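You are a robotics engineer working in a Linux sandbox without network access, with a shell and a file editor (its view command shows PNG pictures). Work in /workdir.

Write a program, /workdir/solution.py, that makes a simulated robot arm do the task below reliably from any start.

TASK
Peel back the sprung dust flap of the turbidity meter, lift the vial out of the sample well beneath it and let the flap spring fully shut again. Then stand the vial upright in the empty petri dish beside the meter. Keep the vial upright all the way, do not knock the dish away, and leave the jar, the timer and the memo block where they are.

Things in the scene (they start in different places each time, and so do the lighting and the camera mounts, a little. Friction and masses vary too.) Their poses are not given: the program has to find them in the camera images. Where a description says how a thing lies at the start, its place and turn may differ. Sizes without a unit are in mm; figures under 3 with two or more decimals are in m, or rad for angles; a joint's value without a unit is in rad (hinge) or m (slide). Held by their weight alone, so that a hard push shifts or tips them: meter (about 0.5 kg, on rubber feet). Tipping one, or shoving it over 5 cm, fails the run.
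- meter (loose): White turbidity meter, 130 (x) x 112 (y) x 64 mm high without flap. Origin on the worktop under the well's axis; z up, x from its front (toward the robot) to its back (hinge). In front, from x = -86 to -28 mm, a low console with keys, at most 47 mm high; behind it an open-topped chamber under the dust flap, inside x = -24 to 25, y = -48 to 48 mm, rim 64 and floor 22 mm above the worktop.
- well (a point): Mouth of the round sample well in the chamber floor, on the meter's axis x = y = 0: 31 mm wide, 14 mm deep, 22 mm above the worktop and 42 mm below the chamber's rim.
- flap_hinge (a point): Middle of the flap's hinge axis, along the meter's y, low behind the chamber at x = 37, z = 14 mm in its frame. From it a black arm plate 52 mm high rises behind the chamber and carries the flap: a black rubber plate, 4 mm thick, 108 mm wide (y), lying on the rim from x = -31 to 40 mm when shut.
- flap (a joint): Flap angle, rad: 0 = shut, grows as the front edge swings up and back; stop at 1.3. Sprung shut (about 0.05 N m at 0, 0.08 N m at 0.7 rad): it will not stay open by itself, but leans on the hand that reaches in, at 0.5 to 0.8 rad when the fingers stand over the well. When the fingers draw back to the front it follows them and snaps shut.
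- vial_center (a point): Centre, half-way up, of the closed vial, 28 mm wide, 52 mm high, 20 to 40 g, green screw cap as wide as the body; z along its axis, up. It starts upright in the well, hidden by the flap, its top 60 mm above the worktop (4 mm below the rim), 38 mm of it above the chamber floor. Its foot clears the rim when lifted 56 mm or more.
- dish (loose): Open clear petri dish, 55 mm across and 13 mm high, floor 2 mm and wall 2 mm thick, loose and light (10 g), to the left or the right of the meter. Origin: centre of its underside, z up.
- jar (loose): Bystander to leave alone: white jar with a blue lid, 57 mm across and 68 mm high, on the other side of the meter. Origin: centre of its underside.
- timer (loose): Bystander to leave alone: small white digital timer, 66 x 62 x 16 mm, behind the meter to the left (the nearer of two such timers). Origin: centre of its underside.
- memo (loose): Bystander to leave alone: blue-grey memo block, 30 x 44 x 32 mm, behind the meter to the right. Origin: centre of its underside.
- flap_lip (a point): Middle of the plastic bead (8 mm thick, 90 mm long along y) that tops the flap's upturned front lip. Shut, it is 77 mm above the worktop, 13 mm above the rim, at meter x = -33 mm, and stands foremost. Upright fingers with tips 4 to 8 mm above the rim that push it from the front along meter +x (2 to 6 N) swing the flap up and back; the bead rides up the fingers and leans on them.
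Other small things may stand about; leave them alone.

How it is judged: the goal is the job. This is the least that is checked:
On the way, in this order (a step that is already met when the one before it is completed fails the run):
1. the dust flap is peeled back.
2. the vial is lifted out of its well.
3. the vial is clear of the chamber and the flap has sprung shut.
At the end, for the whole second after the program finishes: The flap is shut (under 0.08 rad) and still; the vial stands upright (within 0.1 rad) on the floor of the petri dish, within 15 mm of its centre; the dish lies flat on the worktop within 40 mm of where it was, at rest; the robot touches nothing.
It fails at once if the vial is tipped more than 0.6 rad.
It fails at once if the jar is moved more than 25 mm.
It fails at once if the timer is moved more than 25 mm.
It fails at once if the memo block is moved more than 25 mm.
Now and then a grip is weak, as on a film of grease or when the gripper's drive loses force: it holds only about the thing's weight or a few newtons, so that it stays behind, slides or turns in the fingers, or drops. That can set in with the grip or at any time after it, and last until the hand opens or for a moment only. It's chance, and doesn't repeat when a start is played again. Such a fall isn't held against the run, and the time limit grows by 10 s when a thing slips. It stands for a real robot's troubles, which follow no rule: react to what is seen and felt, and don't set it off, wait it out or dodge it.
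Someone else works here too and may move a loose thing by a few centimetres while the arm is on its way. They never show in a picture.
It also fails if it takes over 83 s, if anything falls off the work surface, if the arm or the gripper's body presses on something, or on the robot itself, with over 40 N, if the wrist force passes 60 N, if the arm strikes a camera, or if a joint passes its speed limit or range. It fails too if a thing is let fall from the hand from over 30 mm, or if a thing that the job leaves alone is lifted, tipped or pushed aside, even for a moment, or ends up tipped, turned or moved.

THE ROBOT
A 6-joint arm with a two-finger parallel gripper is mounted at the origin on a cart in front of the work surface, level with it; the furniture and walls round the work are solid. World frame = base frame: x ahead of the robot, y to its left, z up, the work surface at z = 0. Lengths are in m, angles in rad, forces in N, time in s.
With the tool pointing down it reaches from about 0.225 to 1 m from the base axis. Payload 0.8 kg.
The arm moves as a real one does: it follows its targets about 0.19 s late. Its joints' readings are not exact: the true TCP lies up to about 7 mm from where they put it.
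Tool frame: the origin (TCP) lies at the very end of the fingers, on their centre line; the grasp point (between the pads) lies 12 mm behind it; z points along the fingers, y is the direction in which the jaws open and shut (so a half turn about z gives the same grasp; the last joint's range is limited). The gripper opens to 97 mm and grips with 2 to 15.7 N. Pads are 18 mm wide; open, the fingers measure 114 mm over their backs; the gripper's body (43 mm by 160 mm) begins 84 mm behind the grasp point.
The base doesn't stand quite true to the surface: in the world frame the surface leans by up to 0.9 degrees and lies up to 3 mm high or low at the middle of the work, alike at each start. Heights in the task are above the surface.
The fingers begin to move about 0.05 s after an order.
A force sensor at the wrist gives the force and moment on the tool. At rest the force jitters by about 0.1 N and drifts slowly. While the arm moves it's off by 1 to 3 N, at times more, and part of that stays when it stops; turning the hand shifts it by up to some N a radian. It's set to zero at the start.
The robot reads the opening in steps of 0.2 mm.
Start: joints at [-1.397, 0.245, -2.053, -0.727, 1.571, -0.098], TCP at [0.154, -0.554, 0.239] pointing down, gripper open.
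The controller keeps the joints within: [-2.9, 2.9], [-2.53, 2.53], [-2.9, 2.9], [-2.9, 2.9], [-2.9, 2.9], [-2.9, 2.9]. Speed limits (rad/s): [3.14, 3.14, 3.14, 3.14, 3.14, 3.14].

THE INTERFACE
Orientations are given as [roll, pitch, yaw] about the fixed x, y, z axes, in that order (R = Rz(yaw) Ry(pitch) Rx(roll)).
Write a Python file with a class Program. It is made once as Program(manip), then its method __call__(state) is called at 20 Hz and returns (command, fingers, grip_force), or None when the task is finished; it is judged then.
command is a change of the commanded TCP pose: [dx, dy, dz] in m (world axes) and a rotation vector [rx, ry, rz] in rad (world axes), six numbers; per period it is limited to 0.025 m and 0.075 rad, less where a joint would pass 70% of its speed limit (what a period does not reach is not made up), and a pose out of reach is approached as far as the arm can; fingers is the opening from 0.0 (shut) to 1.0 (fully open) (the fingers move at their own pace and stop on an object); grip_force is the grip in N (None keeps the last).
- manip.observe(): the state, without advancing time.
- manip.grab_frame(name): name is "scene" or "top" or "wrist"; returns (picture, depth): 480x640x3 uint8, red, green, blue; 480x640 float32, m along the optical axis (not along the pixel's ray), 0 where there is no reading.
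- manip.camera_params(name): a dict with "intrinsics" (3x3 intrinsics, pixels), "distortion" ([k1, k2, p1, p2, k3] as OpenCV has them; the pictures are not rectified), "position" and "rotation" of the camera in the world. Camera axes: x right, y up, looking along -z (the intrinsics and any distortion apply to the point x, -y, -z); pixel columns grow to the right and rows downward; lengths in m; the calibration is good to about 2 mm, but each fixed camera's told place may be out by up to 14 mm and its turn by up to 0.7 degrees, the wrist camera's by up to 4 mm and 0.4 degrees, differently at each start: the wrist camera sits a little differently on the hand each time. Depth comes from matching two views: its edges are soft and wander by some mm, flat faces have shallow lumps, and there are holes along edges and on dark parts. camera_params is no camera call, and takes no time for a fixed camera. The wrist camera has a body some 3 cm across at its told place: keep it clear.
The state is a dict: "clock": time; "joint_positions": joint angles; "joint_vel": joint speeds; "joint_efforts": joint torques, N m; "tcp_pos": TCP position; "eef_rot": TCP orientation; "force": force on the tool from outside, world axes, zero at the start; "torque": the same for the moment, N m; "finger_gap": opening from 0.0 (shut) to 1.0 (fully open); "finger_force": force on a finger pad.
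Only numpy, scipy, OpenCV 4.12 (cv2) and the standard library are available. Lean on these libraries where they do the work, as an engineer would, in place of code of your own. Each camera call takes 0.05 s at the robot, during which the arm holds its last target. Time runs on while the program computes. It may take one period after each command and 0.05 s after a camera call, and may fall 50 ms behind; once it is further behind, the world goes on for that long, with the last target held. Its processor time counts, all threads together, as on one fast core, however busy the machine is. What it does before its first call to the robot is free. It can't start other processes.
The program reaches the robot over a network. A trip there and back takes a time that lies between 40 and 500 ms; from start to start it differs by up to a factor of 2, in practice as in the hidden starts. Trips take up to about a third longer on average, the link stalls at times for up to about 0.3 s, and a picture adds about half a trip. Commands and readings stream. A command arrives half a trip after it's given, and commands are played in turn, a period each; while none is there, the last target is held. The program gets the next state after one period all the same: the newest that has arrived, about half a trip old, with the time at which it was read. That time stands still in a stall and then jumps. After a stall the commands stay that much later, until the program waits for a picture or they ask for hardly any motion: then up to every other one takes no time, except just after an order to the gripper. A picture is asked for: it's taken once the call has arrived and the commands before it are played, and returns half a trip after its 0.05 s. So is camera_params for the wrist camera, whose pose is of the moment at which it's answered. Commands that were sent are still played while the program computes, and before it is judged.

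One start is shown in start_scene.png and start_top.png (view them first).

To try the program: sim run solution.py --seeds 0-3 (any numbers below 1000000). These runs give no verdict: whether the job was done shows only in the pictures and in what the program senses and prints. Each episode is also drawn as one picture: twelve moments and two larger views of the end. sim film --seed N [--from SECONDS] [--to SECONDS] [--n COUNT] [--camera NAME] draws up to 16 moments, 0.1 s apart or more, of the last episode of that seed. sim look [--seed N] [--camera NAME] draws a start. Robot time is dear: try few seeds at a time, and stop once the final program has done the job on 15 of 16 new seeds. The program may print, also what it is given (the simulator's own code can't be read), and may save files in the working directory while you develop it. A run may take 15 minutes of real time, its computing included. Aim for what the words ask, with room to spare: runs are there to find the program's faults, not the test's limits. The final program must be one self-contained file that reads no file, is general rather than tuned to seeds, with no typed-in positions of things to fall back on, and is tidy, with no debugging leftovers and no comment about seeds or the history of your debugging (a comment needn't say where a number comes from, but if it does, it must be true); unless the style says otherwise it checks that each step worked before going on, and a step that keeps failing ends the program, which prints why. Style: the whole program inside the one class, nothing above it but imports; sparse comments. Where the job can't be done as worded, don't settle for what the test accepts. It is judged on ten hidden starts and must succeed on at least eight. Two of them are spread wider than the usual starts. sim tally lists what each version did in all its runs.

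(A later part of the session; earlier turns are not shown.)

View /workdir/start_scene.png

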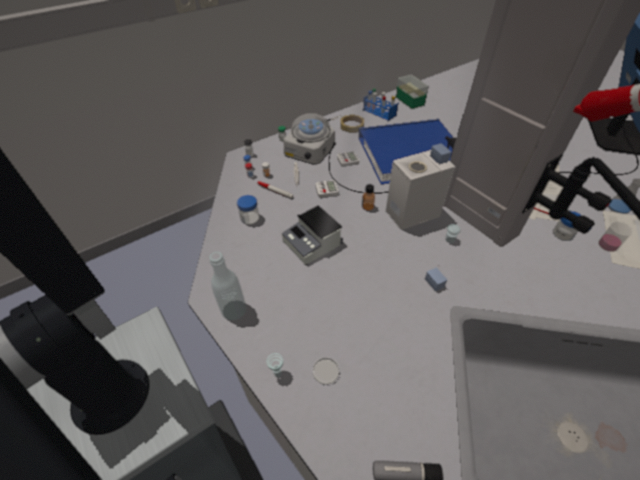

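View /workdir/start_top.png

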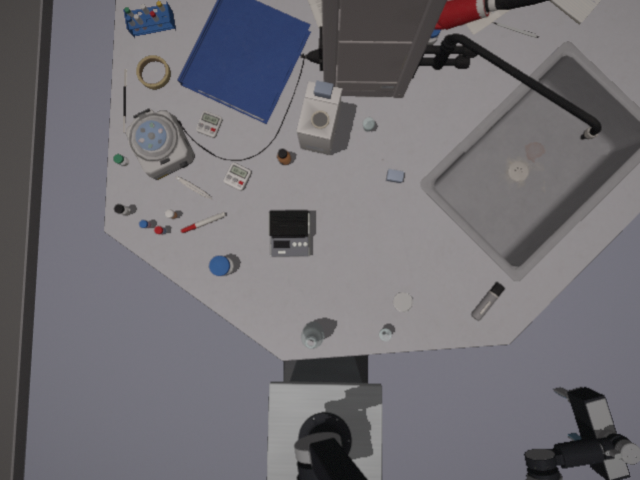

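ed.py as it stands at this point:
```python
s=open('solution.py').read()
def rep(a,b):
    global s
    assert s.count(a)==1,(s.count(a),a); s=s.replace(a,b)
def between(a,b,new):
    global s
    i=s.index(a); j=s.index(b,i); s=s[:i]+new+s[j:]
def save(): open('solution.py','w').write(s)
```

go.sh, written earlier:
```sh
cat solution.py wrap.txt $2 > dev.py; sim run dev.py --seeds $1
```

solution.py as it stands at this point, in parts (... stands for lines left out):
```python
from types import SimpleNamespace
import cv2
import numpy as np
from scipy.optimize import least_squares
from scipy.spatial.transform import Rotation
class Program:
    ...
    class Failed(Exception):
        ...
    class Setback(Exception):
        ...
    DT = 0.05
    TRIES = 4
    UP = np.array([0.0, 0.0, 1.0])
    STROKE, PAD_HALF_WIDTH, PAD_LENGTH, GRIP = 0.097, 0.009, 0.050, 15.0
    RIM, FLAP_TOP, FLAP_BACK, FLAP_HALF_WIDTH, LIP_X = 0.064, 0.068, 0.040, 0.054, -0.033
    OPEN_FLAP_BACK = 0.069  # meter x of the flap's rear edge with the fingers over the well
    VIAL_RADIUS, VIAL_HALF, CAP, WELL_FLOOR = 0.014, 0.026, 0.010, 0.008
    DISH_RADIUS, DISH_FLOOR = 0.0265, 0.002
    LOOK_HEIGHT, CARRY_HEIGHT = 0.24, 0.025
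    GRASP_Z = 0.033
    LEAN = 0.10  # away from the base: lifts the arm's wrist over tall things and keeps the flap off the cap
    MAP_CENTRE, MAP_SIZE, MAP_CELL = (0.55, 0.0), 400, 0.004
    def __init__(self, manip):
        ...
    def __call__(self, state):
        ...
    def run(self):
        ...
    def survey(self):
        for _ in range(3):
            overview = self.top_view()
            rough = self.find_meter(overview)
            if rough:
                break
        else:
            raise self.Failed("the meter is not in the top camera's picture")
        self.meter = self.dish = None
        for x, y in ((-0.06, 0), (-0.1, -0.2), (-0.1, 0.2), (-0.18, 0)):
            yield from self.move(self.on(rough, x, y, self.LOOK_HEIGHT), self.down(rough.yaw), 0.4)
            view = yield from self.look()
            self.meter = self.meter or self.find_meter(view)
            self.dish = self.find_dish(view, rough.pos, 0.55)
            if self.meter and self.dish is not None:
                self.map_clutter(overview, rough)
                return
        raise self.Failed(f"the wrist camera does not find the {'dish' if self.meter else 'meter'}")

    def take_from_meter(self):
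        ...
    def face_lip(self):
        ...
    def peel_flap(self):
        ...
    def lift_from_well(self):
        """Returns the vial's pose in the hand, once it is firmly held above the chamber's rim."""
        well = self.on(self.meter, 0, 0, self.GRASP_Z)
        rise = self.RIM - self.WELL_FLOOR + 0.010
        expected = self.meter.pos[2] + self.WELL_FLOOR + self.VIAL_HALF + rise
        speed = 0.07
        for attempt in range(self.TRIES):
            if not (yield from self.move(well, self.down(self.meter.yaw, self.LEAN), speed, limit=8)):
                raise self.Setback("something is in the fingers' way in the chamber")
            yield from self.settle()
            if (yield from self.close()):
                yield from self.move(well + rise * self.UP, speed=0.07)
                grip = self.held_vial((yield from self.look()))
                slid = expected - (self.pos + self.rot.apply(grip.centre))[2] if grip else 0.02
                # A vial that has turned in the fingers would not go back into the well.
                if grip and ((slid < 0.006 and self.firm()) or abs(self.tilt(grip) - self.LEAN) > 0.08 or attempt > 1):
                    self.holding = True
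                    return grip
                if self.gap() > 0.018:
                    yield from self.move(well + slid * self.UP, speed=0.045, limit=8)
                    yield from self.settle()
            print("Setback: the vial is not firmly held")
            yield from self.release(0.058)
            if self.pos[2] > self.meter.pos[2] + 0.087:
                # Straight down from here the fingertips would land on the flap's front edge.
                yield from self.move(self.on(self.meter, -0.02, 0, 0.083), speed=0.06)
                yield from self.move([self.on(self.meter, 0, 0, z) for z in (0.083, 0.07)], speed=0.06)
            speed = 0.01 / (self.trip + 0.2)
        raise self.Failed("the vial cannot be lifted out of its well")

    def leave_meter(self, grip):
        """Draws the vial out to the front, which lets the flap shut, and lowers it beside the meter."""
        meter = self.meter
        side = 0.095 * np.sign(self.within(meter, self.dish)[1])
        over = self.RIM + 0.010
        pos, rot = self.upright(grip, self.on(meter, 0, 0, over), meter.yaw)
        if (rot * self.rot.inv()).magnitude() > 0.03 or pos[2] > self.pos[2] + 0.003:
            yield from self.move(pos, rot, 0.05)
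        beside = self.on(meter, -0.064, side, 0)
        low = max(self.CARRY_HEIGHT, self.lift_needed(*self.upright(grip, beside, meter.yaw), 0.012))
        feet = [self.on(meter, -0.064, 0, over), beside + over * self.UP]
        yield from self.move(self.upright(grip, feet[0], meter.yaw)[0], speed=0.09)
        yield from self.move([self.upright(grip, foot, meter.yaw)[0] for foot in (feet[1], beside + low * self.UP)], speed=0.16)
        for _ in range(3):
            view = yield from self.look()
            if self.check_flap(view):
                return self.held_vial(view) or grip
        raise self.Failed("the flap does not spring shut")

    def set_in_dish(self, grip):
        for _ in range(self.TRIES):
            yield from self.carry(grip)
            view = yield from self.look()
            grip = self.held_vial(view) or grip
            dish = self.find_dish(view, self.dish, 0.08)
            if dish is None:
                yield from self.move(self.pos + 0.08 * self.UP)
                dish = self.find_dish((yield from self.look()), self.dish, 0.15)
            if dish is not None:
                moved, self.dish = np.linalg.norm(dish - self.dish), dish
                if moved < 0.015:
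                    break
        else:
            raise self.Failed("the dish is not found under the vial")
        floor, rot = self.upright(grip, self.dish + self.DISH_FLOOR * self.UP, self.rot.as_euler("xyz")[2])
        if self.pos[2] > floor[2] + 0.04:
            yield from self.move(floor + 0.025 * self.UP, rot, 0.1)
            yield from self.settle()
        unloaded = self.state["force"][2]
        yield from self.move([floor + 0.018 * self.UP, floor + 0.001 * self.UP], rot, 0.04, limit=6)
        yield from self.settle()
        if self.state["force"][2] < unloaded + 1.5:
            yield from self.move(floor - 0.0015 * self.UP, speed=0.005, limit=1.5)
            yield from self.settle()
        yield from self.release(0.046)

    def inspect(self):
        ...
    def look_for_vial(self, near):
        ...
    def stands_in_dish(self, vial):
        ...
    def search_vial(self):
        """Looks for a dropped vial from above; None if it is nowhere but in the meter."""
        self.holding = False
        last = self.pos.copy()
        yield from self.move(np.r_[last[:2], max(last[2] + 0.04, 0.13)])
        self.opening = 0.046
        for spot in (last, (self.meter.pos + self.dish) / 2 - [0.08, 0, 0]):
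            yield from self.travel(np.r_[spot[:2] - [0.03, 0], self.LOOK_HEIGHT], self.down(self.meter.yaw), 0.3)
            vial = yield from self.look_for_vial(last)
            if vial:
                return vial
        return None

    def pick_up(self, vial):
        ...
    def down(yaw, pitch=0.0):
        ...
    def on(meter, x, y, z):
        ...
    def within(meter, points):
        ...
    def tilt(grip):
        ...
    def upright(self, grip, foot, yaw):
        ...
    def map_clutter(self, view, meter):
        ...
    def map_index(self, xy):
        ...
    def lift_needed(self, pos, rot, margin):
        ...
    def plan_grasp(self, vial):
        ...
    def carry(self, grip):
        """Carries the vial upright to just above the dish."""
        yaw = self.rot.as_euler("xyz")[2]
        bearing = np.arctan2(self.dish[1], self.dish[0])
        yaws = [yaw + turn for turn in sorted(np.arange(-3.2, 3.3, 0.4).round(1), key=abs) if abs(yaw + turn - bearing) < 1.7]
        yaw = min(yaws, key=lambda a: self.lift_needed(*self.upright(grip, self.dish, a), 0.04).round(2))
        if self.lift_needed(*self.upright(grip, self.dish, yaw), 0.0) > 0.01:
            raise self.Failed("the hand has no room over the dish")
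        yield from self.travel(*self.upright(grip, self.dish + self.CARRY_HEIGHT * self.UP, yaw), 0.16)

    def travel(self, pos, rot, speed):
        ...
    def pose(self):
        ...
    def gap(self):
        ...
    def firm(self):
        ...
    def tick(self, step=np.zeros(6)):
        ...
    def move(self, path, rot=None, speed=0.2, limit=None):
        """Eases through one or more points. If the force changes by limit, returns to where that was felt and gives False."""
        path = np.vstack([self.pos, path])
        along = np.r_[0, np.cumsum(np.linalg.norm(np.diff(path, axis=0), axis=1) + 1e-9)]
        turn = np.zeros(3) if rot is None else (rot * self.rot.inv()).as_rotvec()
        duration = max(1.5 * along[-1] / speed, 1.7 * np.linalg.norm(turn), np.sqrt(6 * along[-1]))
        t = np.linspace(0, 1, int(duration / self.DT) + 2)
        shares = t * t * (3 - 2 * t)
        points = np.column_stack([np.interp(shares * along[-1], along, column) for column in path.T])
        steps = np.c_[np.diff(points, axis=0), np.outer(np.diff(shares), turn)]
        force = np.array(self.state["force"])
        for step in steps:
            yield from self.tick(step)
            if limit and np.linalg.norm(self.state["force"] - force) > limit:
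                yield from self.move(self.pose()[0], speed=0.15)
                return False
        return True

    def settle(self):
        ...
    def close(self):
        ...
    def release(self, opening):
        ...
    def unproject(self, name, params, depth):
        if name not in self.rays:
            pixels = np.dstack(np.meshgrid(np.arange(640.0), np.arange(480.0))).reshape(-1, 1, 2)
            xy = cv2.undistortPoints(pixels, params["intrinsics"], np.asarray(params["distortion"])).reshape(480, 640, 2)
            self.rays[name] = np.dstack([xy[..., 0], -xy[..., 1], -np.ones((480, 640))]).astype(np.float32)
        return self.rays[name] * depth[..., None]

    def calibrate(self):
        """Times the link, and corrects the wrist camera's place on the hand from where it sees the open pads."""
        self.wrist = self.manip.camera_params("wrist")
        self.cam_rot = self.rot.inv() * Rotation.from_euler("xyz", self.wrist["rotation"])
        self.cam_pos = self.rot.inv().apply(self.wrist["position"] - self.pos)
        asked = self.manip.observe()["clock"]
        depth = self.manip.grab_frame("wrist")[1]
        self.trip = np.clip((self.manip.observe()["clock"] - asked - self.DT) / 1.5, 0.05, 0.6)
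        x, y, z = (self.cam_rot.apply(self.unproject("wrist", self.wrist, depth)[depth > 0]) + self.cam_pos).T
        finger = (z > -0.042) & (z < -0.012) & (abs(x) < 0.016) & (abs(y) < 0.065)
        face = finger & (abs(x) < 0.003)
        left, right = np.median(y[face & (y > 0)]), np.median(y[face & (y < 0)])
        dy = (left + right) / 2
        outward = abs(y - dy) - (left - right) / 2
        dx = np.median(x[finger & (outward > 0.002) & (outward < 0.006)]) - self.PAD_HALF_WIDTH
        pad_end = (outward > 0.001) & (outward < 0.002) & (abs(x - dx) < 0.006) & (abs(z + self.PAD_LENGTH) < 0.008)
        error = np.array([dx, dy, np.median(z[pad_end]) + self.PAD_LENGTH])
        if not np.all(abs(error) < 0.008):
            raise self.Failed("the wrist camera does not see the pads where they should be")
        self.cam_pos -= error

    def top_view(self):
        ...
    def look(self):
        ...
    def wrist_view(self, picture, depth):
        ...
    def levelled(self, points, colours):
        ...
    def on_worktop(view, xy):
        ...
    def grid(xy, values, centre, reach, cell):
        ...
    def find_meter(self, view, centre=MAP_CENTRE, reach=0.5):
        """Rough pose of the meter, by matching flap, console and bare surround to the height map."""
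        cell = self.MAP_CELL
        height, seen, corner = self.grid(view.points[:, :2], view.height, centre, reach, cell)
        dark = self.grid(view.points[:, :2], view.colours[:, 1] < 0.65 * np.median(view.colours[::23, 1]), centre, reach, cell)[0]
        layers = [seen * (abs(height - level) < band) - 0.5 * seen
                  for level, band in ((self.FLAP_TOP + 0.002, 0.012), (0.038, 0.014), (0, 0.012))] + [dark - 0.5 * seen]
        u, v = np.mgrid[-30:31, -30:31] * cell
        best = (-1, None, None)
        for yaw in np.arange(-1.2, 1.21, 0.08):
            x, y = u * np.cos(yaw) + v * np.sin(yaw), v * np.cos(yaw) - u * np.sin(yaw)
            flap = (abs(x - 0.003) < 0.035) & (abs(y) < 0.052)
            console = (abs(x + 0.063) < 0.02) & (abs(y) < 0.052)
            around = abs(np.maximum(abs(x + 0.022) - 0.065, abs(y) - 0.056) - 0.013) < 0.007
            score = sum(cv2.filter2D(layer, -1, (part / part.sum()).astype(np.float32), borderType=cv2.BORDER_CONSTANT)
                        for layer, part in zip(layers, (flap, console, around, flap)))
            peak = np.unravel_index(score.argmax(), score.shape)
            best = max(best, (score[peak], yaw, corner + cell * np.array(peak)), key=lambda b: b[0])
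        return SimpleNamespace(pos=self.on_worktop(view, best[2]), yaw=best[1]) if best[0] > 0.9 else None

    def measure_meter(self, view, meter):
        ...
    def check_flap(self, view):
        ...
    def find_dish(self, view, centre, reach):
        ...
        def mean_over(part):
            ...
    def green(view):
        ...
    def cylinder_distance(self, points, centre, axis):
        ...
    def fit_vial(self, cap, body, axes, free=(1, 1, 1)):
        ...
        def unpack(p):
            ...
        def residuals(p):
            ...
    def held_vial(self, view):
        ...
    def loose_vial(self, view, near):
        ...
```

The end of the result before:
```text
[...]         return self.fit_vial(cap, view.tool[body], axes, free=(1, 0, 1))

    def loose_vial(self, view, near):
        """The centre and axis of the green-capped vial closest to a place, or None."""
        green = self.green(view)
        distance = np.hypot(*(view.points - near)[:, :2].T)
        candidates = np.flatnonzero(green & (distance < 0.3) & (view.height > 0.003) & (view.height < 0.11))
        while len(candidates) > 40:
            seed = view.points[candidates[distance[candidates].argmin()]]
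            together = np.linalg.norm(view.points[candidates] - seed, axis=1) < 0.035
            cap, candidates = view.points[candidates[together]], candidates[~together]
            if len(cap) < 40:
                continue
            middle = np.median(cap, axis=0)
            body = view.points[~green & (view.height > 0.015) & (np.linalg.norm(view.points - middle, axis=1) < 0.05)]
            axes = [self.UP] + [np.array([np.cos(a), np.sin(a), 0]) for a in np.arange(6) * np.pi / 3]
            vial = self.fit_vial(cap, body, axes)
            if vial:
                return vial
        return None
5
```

```bash
cd /workdir; cat > e7.py <<'E'
from ed import *
rep('''                if moved < 0.015:
                    break
        else:
            raise self.Failed("the dish is not found under the vial")
''','''                if moved < 0.015 and (yield from self.lower(grip)):
                    yield from self.release(0.046)
                    return
        raise self.Failed("the dish's floor is not found under the vial")

    def lower(self, grip):
        """Lowers the vial until it touches; False if it met something above the dish's floor."""
''')
rep('''            yield from self.settle()
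        yield from self.release(0.046)

    def inspect''','''            yield from self.settle()
        return self.pos[2] < floor[2] + 0.005

    def inspect''')
rep("abs(z + self.PAD_LENGTH) < 0.008","abs(z + self.PAD_LENGTH) < 0.01")
rep("abs(error) < 0.008","abs(error) < 0.01")
rep('''        dark = self.grid(view.points[:, :2], view.colours[:, 1] < 0.65 * np.median(view.colours[::23, 1]), centre, reach, cell)[0]
''','''        shade = view.colours[:, 1]
        dark = self.grid(view.points[:, :2], shade < 0.65 * np.median(shade[::23]), centre, reach, cell)[0]
''')
between("        feet = [self.on(meter","        for _ in range(3):\n            view = yield from self.look()\n            if self.check","""        feet = self.on(meter, -0.064, 0, over), beside + over * self.UP, beside + low * self.UP
        front, *aside = [self.upright(grip, foot, meter.yaw)[0] for foot in feet]
        yield from self.move(front, speed=0.09)
        yield from self.move(aside, speed=0.16)
""")
rep('''        yaws = [yaw + turn for turn in sorted(np.arange(-3.2, 3.3, 0.4).round(1), key=abs) if abs(yaw + turn - bearing) < 1.7]
''','''        yaws = [yaw + 0.4 * n for n in sorted(range(-8, 9), key=abs) if abs(yaw + 0.4 * n - bearing) < 1.7]
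''')
rep('"""Eases through one or more points. If the force changes by limit, returns to where that was felt and gives False."""','"""Eases through one or more points. False, and back to where it was felt, if the force changes by limit."""')
rep('''            xy = cv2.undistortPoints(pixels, params["intrinsics"], np.asarray(params["distortion"])).reshape(480, 640, 2)
            self.rays[name] = np.dstack([xy[..., 0], -xy[..., 1], -np.ones((480, 640))]).astype(np.float32)
''','''            xy = cv2.undistortPoints(pixels, params["intrinsics"], np.asarray(params["distortion"]))
            self.rays[name] = np.dstack([xy.reshape(480, 640, 2) * [1, -1], -np.ones((480, 640))]).astype(np.float32)
''')
rep('''"""Looks for a dropped vial from above; None if it is nowhere but in the meter."""''','''"""Looks for a dropped vial from above; None if it is not seen, as when it is still in the meter."""''')
save()
E
python3 e7.py; awk 'length>122' solution.py; cp x.txt xb.txt; echo "MODES=[('drop',4.3)]" >> xb.txt
sh go.sh 21 xb.txt; sh go.sh 17 xb.txt
cat > xc.txt <<'E'
    def map_clutter(s, *a):
        super().map_clutter(*a)
        s.meter.pos = s.meter.pos + [0.03, -0.03, 0]; s.meter.yaw += 0.15; s.dish = s.dish + [-0.035, 0.03, 0]
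E
sh go.sh 22 xc.txt
```

```text
        lift = max(self.lift_needed(self.pos + share * (pos - self.pos), Rotation.from_rotvec(share * turn) * self.rot, 0.012)
seed 21: ran (29.79 s, 1.42 s of it while the program computed)
  peaks (forces smoothed over 0.04 s; joint_speed as a share of its limit): {'wrist_N': 4.47, 'joint_speed': 0.33}
  printed:
    d/r020.pkl
    INJECT drop 4.3
    Setback: the vial slipped out of the fingers
    Stopped: the dropped vial lies where the hand has no room to take it
seed 21 drawn, picture: /workdir/pics/film_23_21.png
1 run
seed 17: ran (46.77 s, 1.69 s of it while the program computed)
  peaks (forces smoothed over 0.04 s; joint_speed as a share of its limit): {'wrist_N': 2.96, 'joint_speed': 0.5}
  printed:
    d/r021.pkl
    INJECT drop 4.3
    Setback: the vial slipped out of the fingers
    Done: the flap is shut and the vial stands 3 mm from the middle of the dish.
seed 17 drawn, picture: /workdir/pics/film_24_17.png
1 run
seed 22: ran (30.81 s, 1.42 s of it while the program computed)
  peaks (forces smoothed over 0.04 s; joint_speed as a share of its limit): {'wrist_N': 3.61, 'joint_speed': 0.28}
  printed:
    d/r022.pkl
    Done: the flap is shut and the vial stands 2 mm from the middle of the dish.
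seed 22 drawn, picture: /workdir/pics/film_25_22.png
1 run
```

```bash
cd /workdir; cat > e8.py <<'E'
from ed import *
rep('''        lift = max(self.lift_needed(self.pos + share * (pos - self.pos), Rotation.from_rotvec(share * turn) * self.rot, 0.012)
                   for share in np.linspace(0, 1, 30))
''','''        way = [(self.pos + share * (pos - self.pos), Rotation.from_rotvec(share * turn) * self.rot)
               for share in np.linspace(0, 1, 30)]
        lift = max(self.lift_needed(*pose, 0.012) for pose in way)
''')
save()
E
python3 e8.py; sim run solution.py --seeds 5000-5007
```

```text
seed 5000: ran (30.53 s, 1.35 s of it while the program computed)
  peaks (forces smoothed over 0.04 s; joint_speed as a share of its limit): {'wrist_N': 4.01, 'joint_speed': 0.33}
  printed:
    Done: the flap is shut and the vial stands 1 mm from the middle of the dish.
seed 5001: ran (32.79 s, 1.32 s of it while the program computed)
  peaks (forces smoothed over 0.04 s; joint_speed as a share of its limit): {'wrist_N': 4.73, 'joint_speed': 0.29}
  printed:
    Done: the flap is shut and the vial stands 1 mm from the middle of the dish.
seed 5002: ran (35.56 s, 1.42 s of it while the program computed)
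  peaks (forces smoothed over 0.04 s; joint_speed as a share of its limit): {'wrist_N': 2.55, 'joint_speed': 0.3}
  printed:
    Done: the flap is shut and the vial stands 2 mm from the middle of the dish.
seed 5003: ran (31.07 s, 1.38 s of it while the program computed)
  peaks (forces smoothed over 0.04 s; joint_speed as a share of its limit): {'wrist_N': 5.51, 'joint_speed': 0.32}
  printed:
    Done: the flap is shut and the vial stands 1 mm from the middle of the dish.
seed 5004: ran (33.67 s, 1.32 s of it while the program computed)
  peaks (forces smoothed over 0.04 s; joint_speed as a share of its limit): {'wrist_N': 3.21, 'joint_speed': 0.29}
  printed:
    Done: the flap is shut and the vial stands 2 mm from the middle of the dish.
seed 5005: ran (29.33 s, 1.3 s of it while the program computed)
  peaks (forces smoothed over 0.04 s; joint_speed as a share of its limit): {'wrist_N': 4.46, 'joint_speed': 0.35}
  printed:
    Done: the flap is shut and the vial stands 1 mm from the middle of the dish.
seed 5006: ran (30.32 s, 1.32 s of it while the program computed)
  peaks (forces smoothed over 0.04 s; joint_speed as a share of its limit): {'wrist_N': 3.34, 'joint_speed': 0.34}
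  printed:
    Done: the flap is shut and the vial stands 3 mm from the middle of the dish.
seed 5007: ran (33.05 s, 1.25 s of it while the program computed)
  peaks (forces smoothed over 0.04 s; joint_speed as a share of its limit): {'wrist_N': 4.06, 'joint_speed': 0.24}
  printed:
    Done: the flap is shut and the vial stands 1 mm from the middle of the dish.
seed 5000 drawn, picture: /workdir/pics/film_33_5000.png
seed 5001 drawn, picture: /workdir/pics/film_33_5001.png
seed 5002 drawn, picture: /workdir/pics/film_33_5002.png
seed 5003 drawn, picture: /workdir/pics/film_33_5003.png
seed 5004 drawn, picture: /workdir/pics/film_33_5004.png
seed 5005 drawn, picture: /workdir/pics/film_33_5005.png
seed 5006 drawn, picture: /workdir/pics/film_33_5006.png
seed 5007 drawn, picture: /workdir/pics/film_33_5007.png
8 run
```

```bash
cd /workdir; sim run solution.py --seeds 5008-5015 | grep -v drawn; python3 -c "
import cv2,numpy as np,glob
f=[glob.glob(f'pics/film_*_{s}.png')[-1] for s in range(5000,5016)]
im=[cv2.imread(x) for x in f]
a=[cv2.resize(x[675:,:600],(480,360)) for x in im]
cv2.imwrite('m.png',np.vstack([np.hstack(a[i:i+4]) for i in range(0,16,4)]))
a=[np.hstack([x[20:215,60:290],x[470:665,960:1190]]) for x in im]
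cv2.imwrite('m2.png',np.vstack([np.hstack(a[i:i+4]) for i in range(0,16,4)]))"; sim tally
```

View /workdir/m.png

View /workdir/m2.png

```text
seed 5008: ran (28.31 s, 1.32 s of it while the program computed)
  peaks (forces smoothed over 0.04 s; joint_speed as a share of its limit): {'wrist_N': 2.69, 'joint_speed': 0.28}
  printed:
    Done: the flap is shut and the vial stands 1 mm from the middle of the dish.
seed 5009: ran (29.24 s, 1.33 s of it while the program computed)
  peaks (forces smoothed over 0.04 s; joint_speed as a share of its limit): {'wrist_N': 5.17, 'joint_speed': 0.28}
  printed:
    Done: the flap is shut and the vial stands 2 mm from the middle of the dish.
seed 5010: ran (29.79 s, 1.35 s of it while the program computed)
  peaks (forces smoothed over 0.04 s; joint_speed as a share of its limit): {'wrist_N': 3.58, 'joint_speed': 0.25}
  printed:
    Done: the flap is shut and the vial stands 1 mm from the middle of the dish.
seed 5011: ran (28.53 s, 1.27 s of it while the program computed)
  peaks (forces smoothed over 0.04 s; joint_speed as a share of its limit): {'wrist_N': 5.66, 'joint_speed': 0.31}
  printed:
    Done: the flap is shut and the vial stands 2 mm from the middle of the dish.
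seed 5012: ran (31.14 s, 1.32 s of it while the program computed)
  peaks (forces smoothed over 0.04 s; joint_speed as a share of its limit): {'wrist_N': 3.1, 'joint_speed': 0.28}
  printed:
    Done: the flap is shut and the vial stands 2 mm from the middle of the dish.
seed 5013: ran (29.79 s, 1.53 s of it while the program computed)
  peaks (forces smoothed over 0.04 s; joint_speed as a share of its limit): {'wrist_N': 4.11, 'joint_speed': 0.26}
  printed:
    Done: the flap is shut and the vial stands 3 mm from the middle of the dish.
seed 5014: ran (30.26 s, 1.42 s of it while the program computed)
  peaks (forces smoothed over 0.04 s; joint_speed as a share of its limit): {'wrist_N': 6.43, 'joint_speed': 0.27}
  printed:
    Done: the flap is shut and the vial stands 2 mm from the middle of the dish.
seed 5015: ran (36.93 s, 1.48 s of it while the program computed)
  peaks (forces smoothed over 0.04 s; joint_speed as a share of its limit): {'wrist_N': 2.65, 'joint_speed': 0.25}
  printed:
    Setback: the vial is not firmly held
    Done: the flap is shut and the vial stands 2 mm from the middle of the dish.
8 run
version 1, p0.py: 1 runs, on seeds 1; peak wrist force 0 N, highest fall 0 mm, largest shift of a thing to be left alone 0 mm
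version 2, p1.py: 1 runs, on seeds 1; peak wrist force 1 N, highest fall 0 mm, largest shift of a thing to be left alone 0 mm
version 3, dev.py: 1 runs, on seeds 1; peak wrist force 11 N, highest fall 0 mm, largest shift of a thing to be left alone 0 mm
version 4, dev.py: 4 runs, on seeds 1-4; peak wrist force 13 N, highest fall 0 mm, largest shift of a thing to be left alone 0 mm
version 5, dev.py: 1 runs, on seeds 7; peak wrist force 3 N, highest fall 0 mm, largest shift of a thing to be left alone 0 mm
version 6, dev.py: 6 runs, on seeds 8-13; peak wrist force 13 N, highest fall 0 mm, largest shift of a thing to be left alone 0 mm
version 7, dev.py: 4 runs, on seeds 14-17; peak wrist force 8 N, highest fall 23 mm, largest shift of a thing to be left alone 0 mm
version 8, dev.py: 4 runs, on seeds 18-21; peak wrist force 61 N, highest fall 22 mm, largest shift of a thing to be left alone 15 mm
version 9, dev.py: 2 runs, on seeds 17,21; peak wrist force 4 N, highest fall 18 mm, largest shift of a thing to be left alone 0 mm
version 10, dev.py: 1 runs, on seeds 22; peak wrist force 4 N, highest fall 0 mm, largest shift of a thing to be left alone 0 mm
version 11, solution.py as it stands: 16 runs, on seeds 5000-5015; peak wrist force 6 N, highest fall 0 mm, largest shift of a thing to be left alone 0 mm
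```

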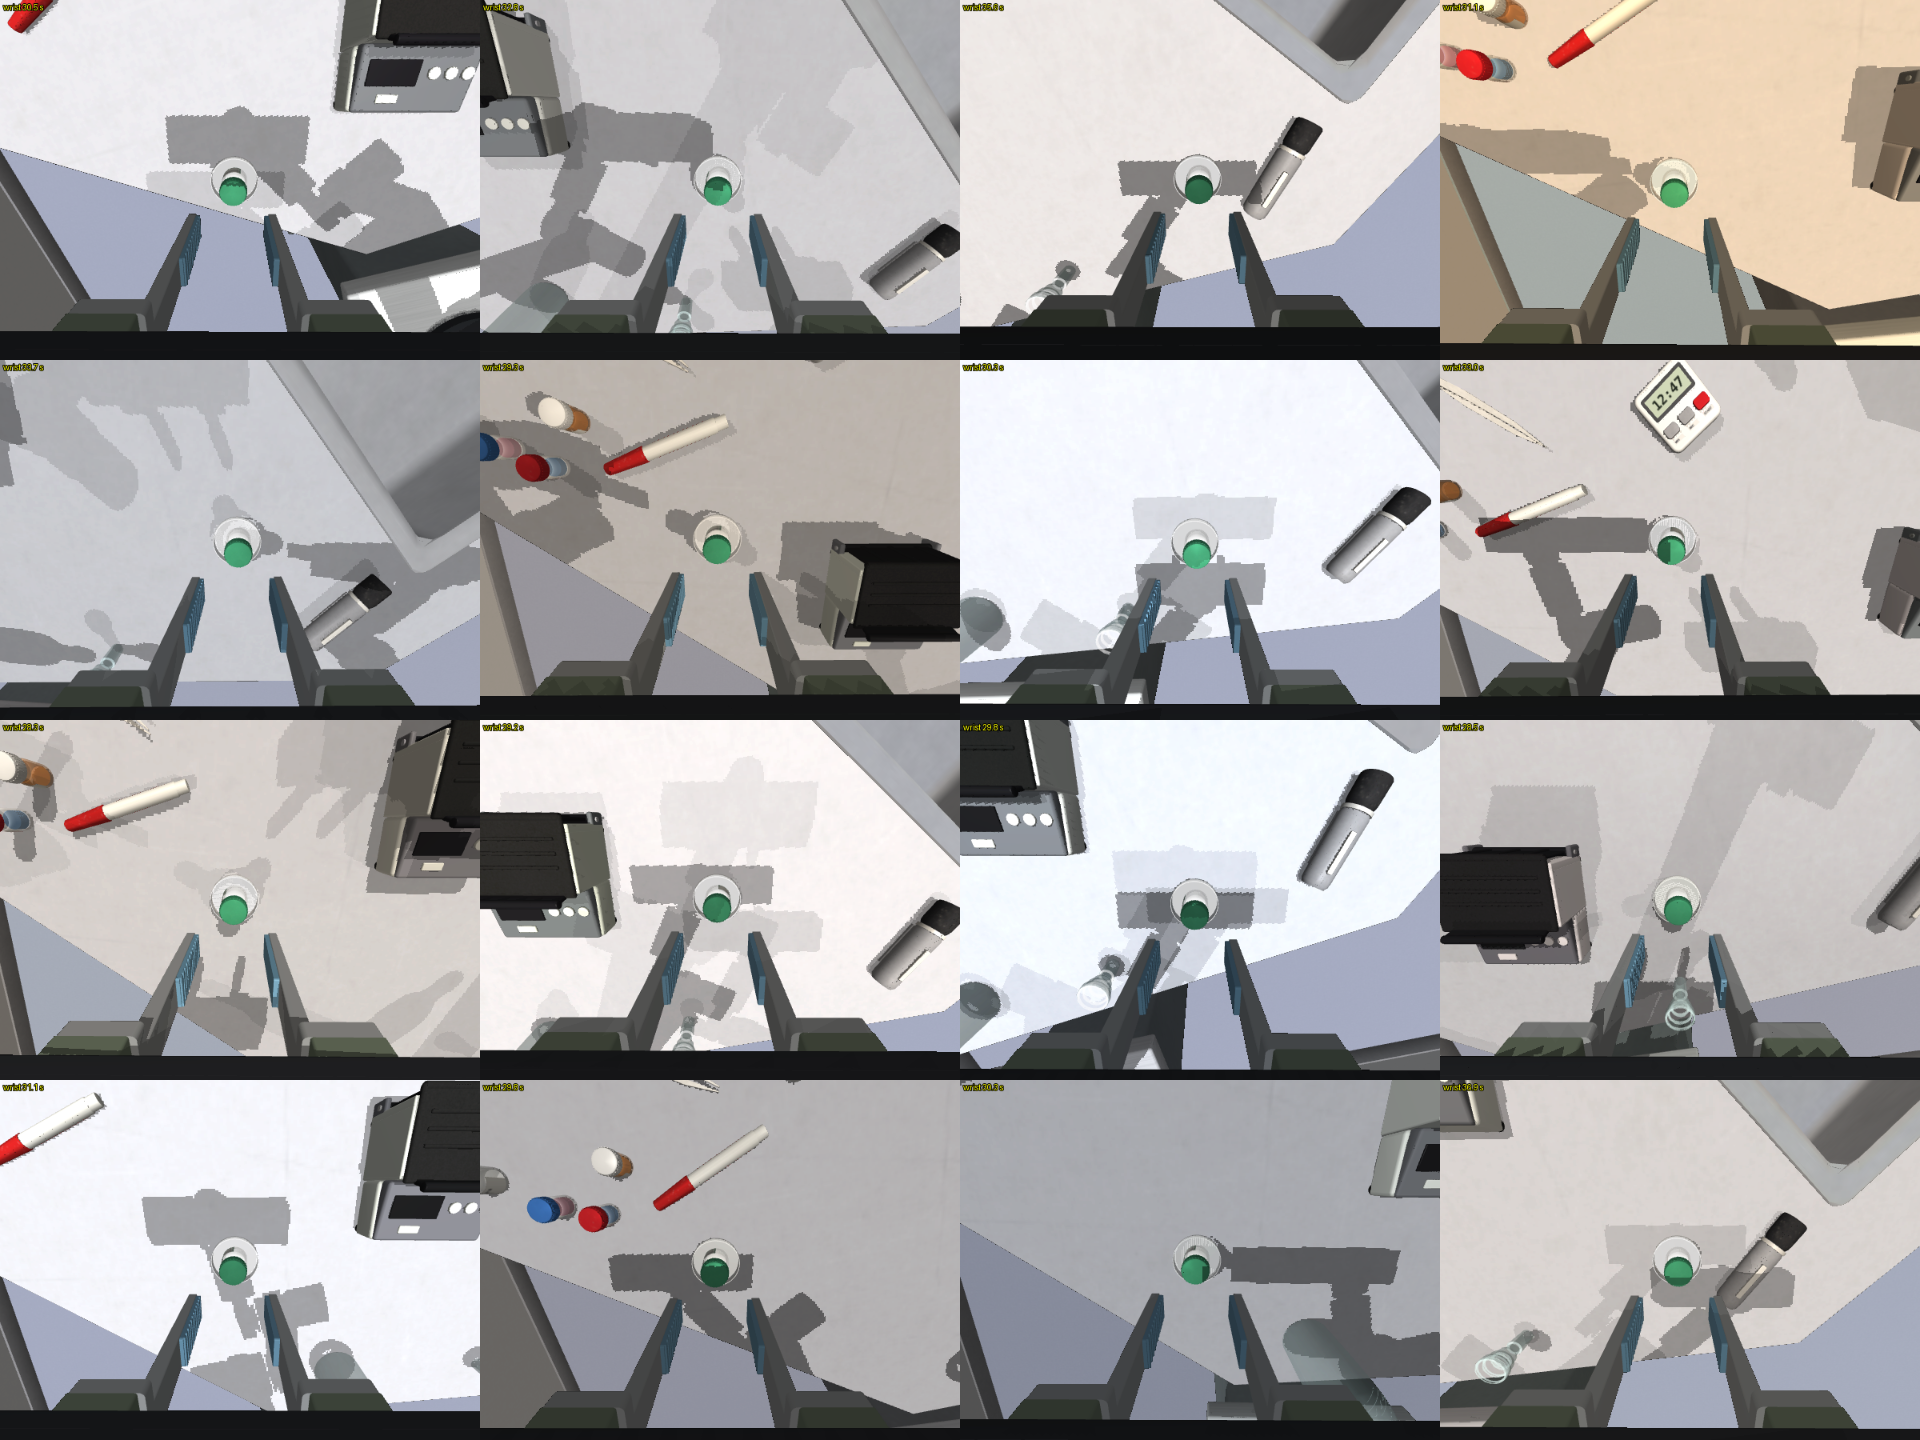

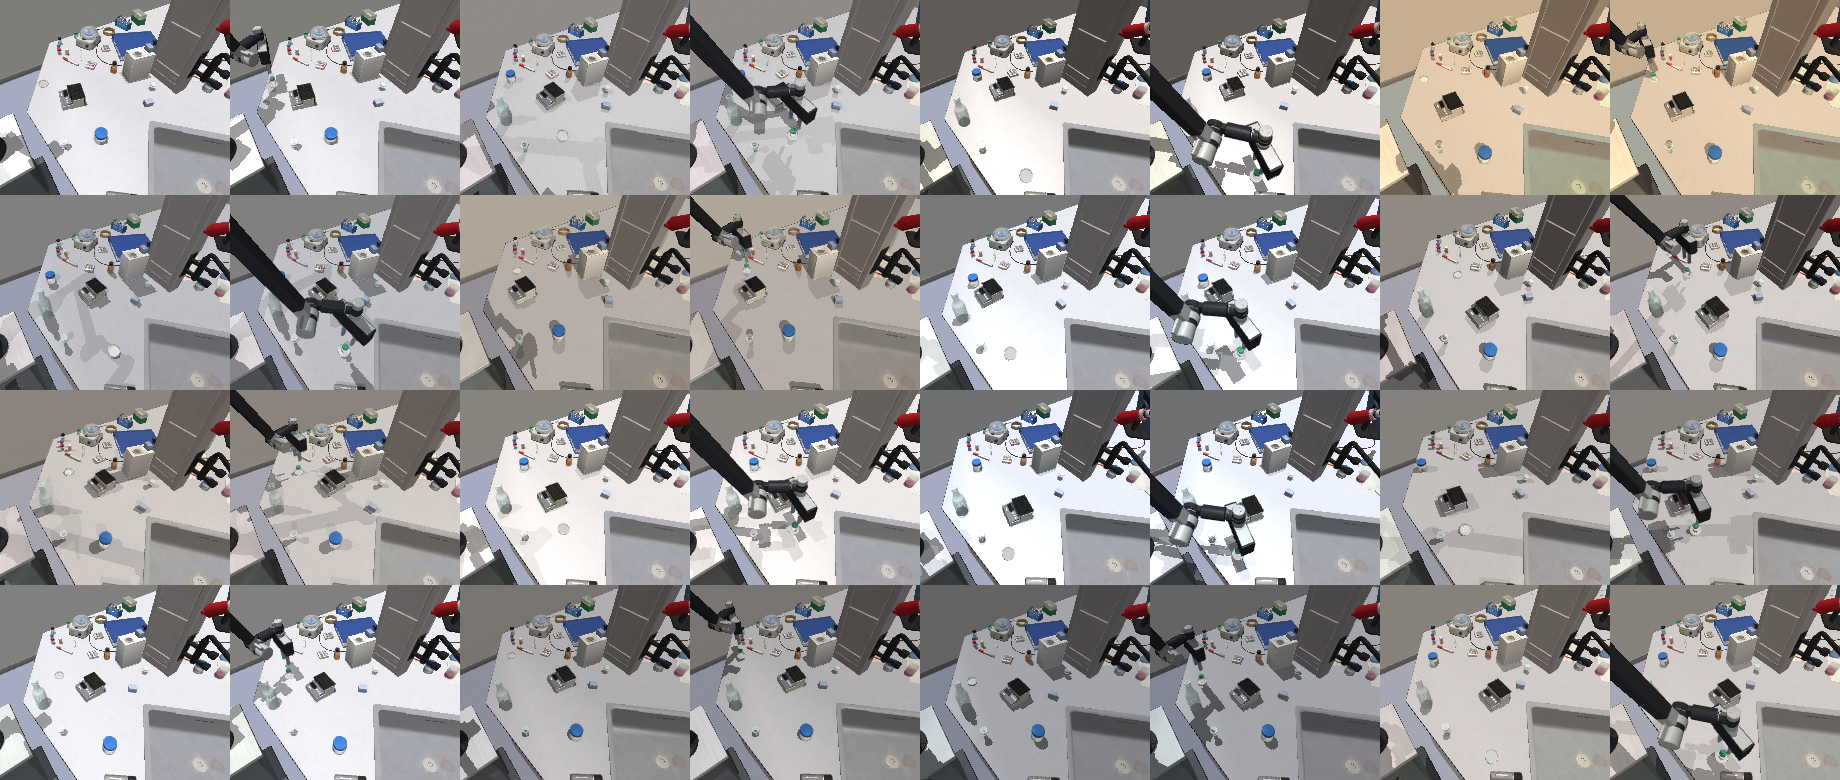

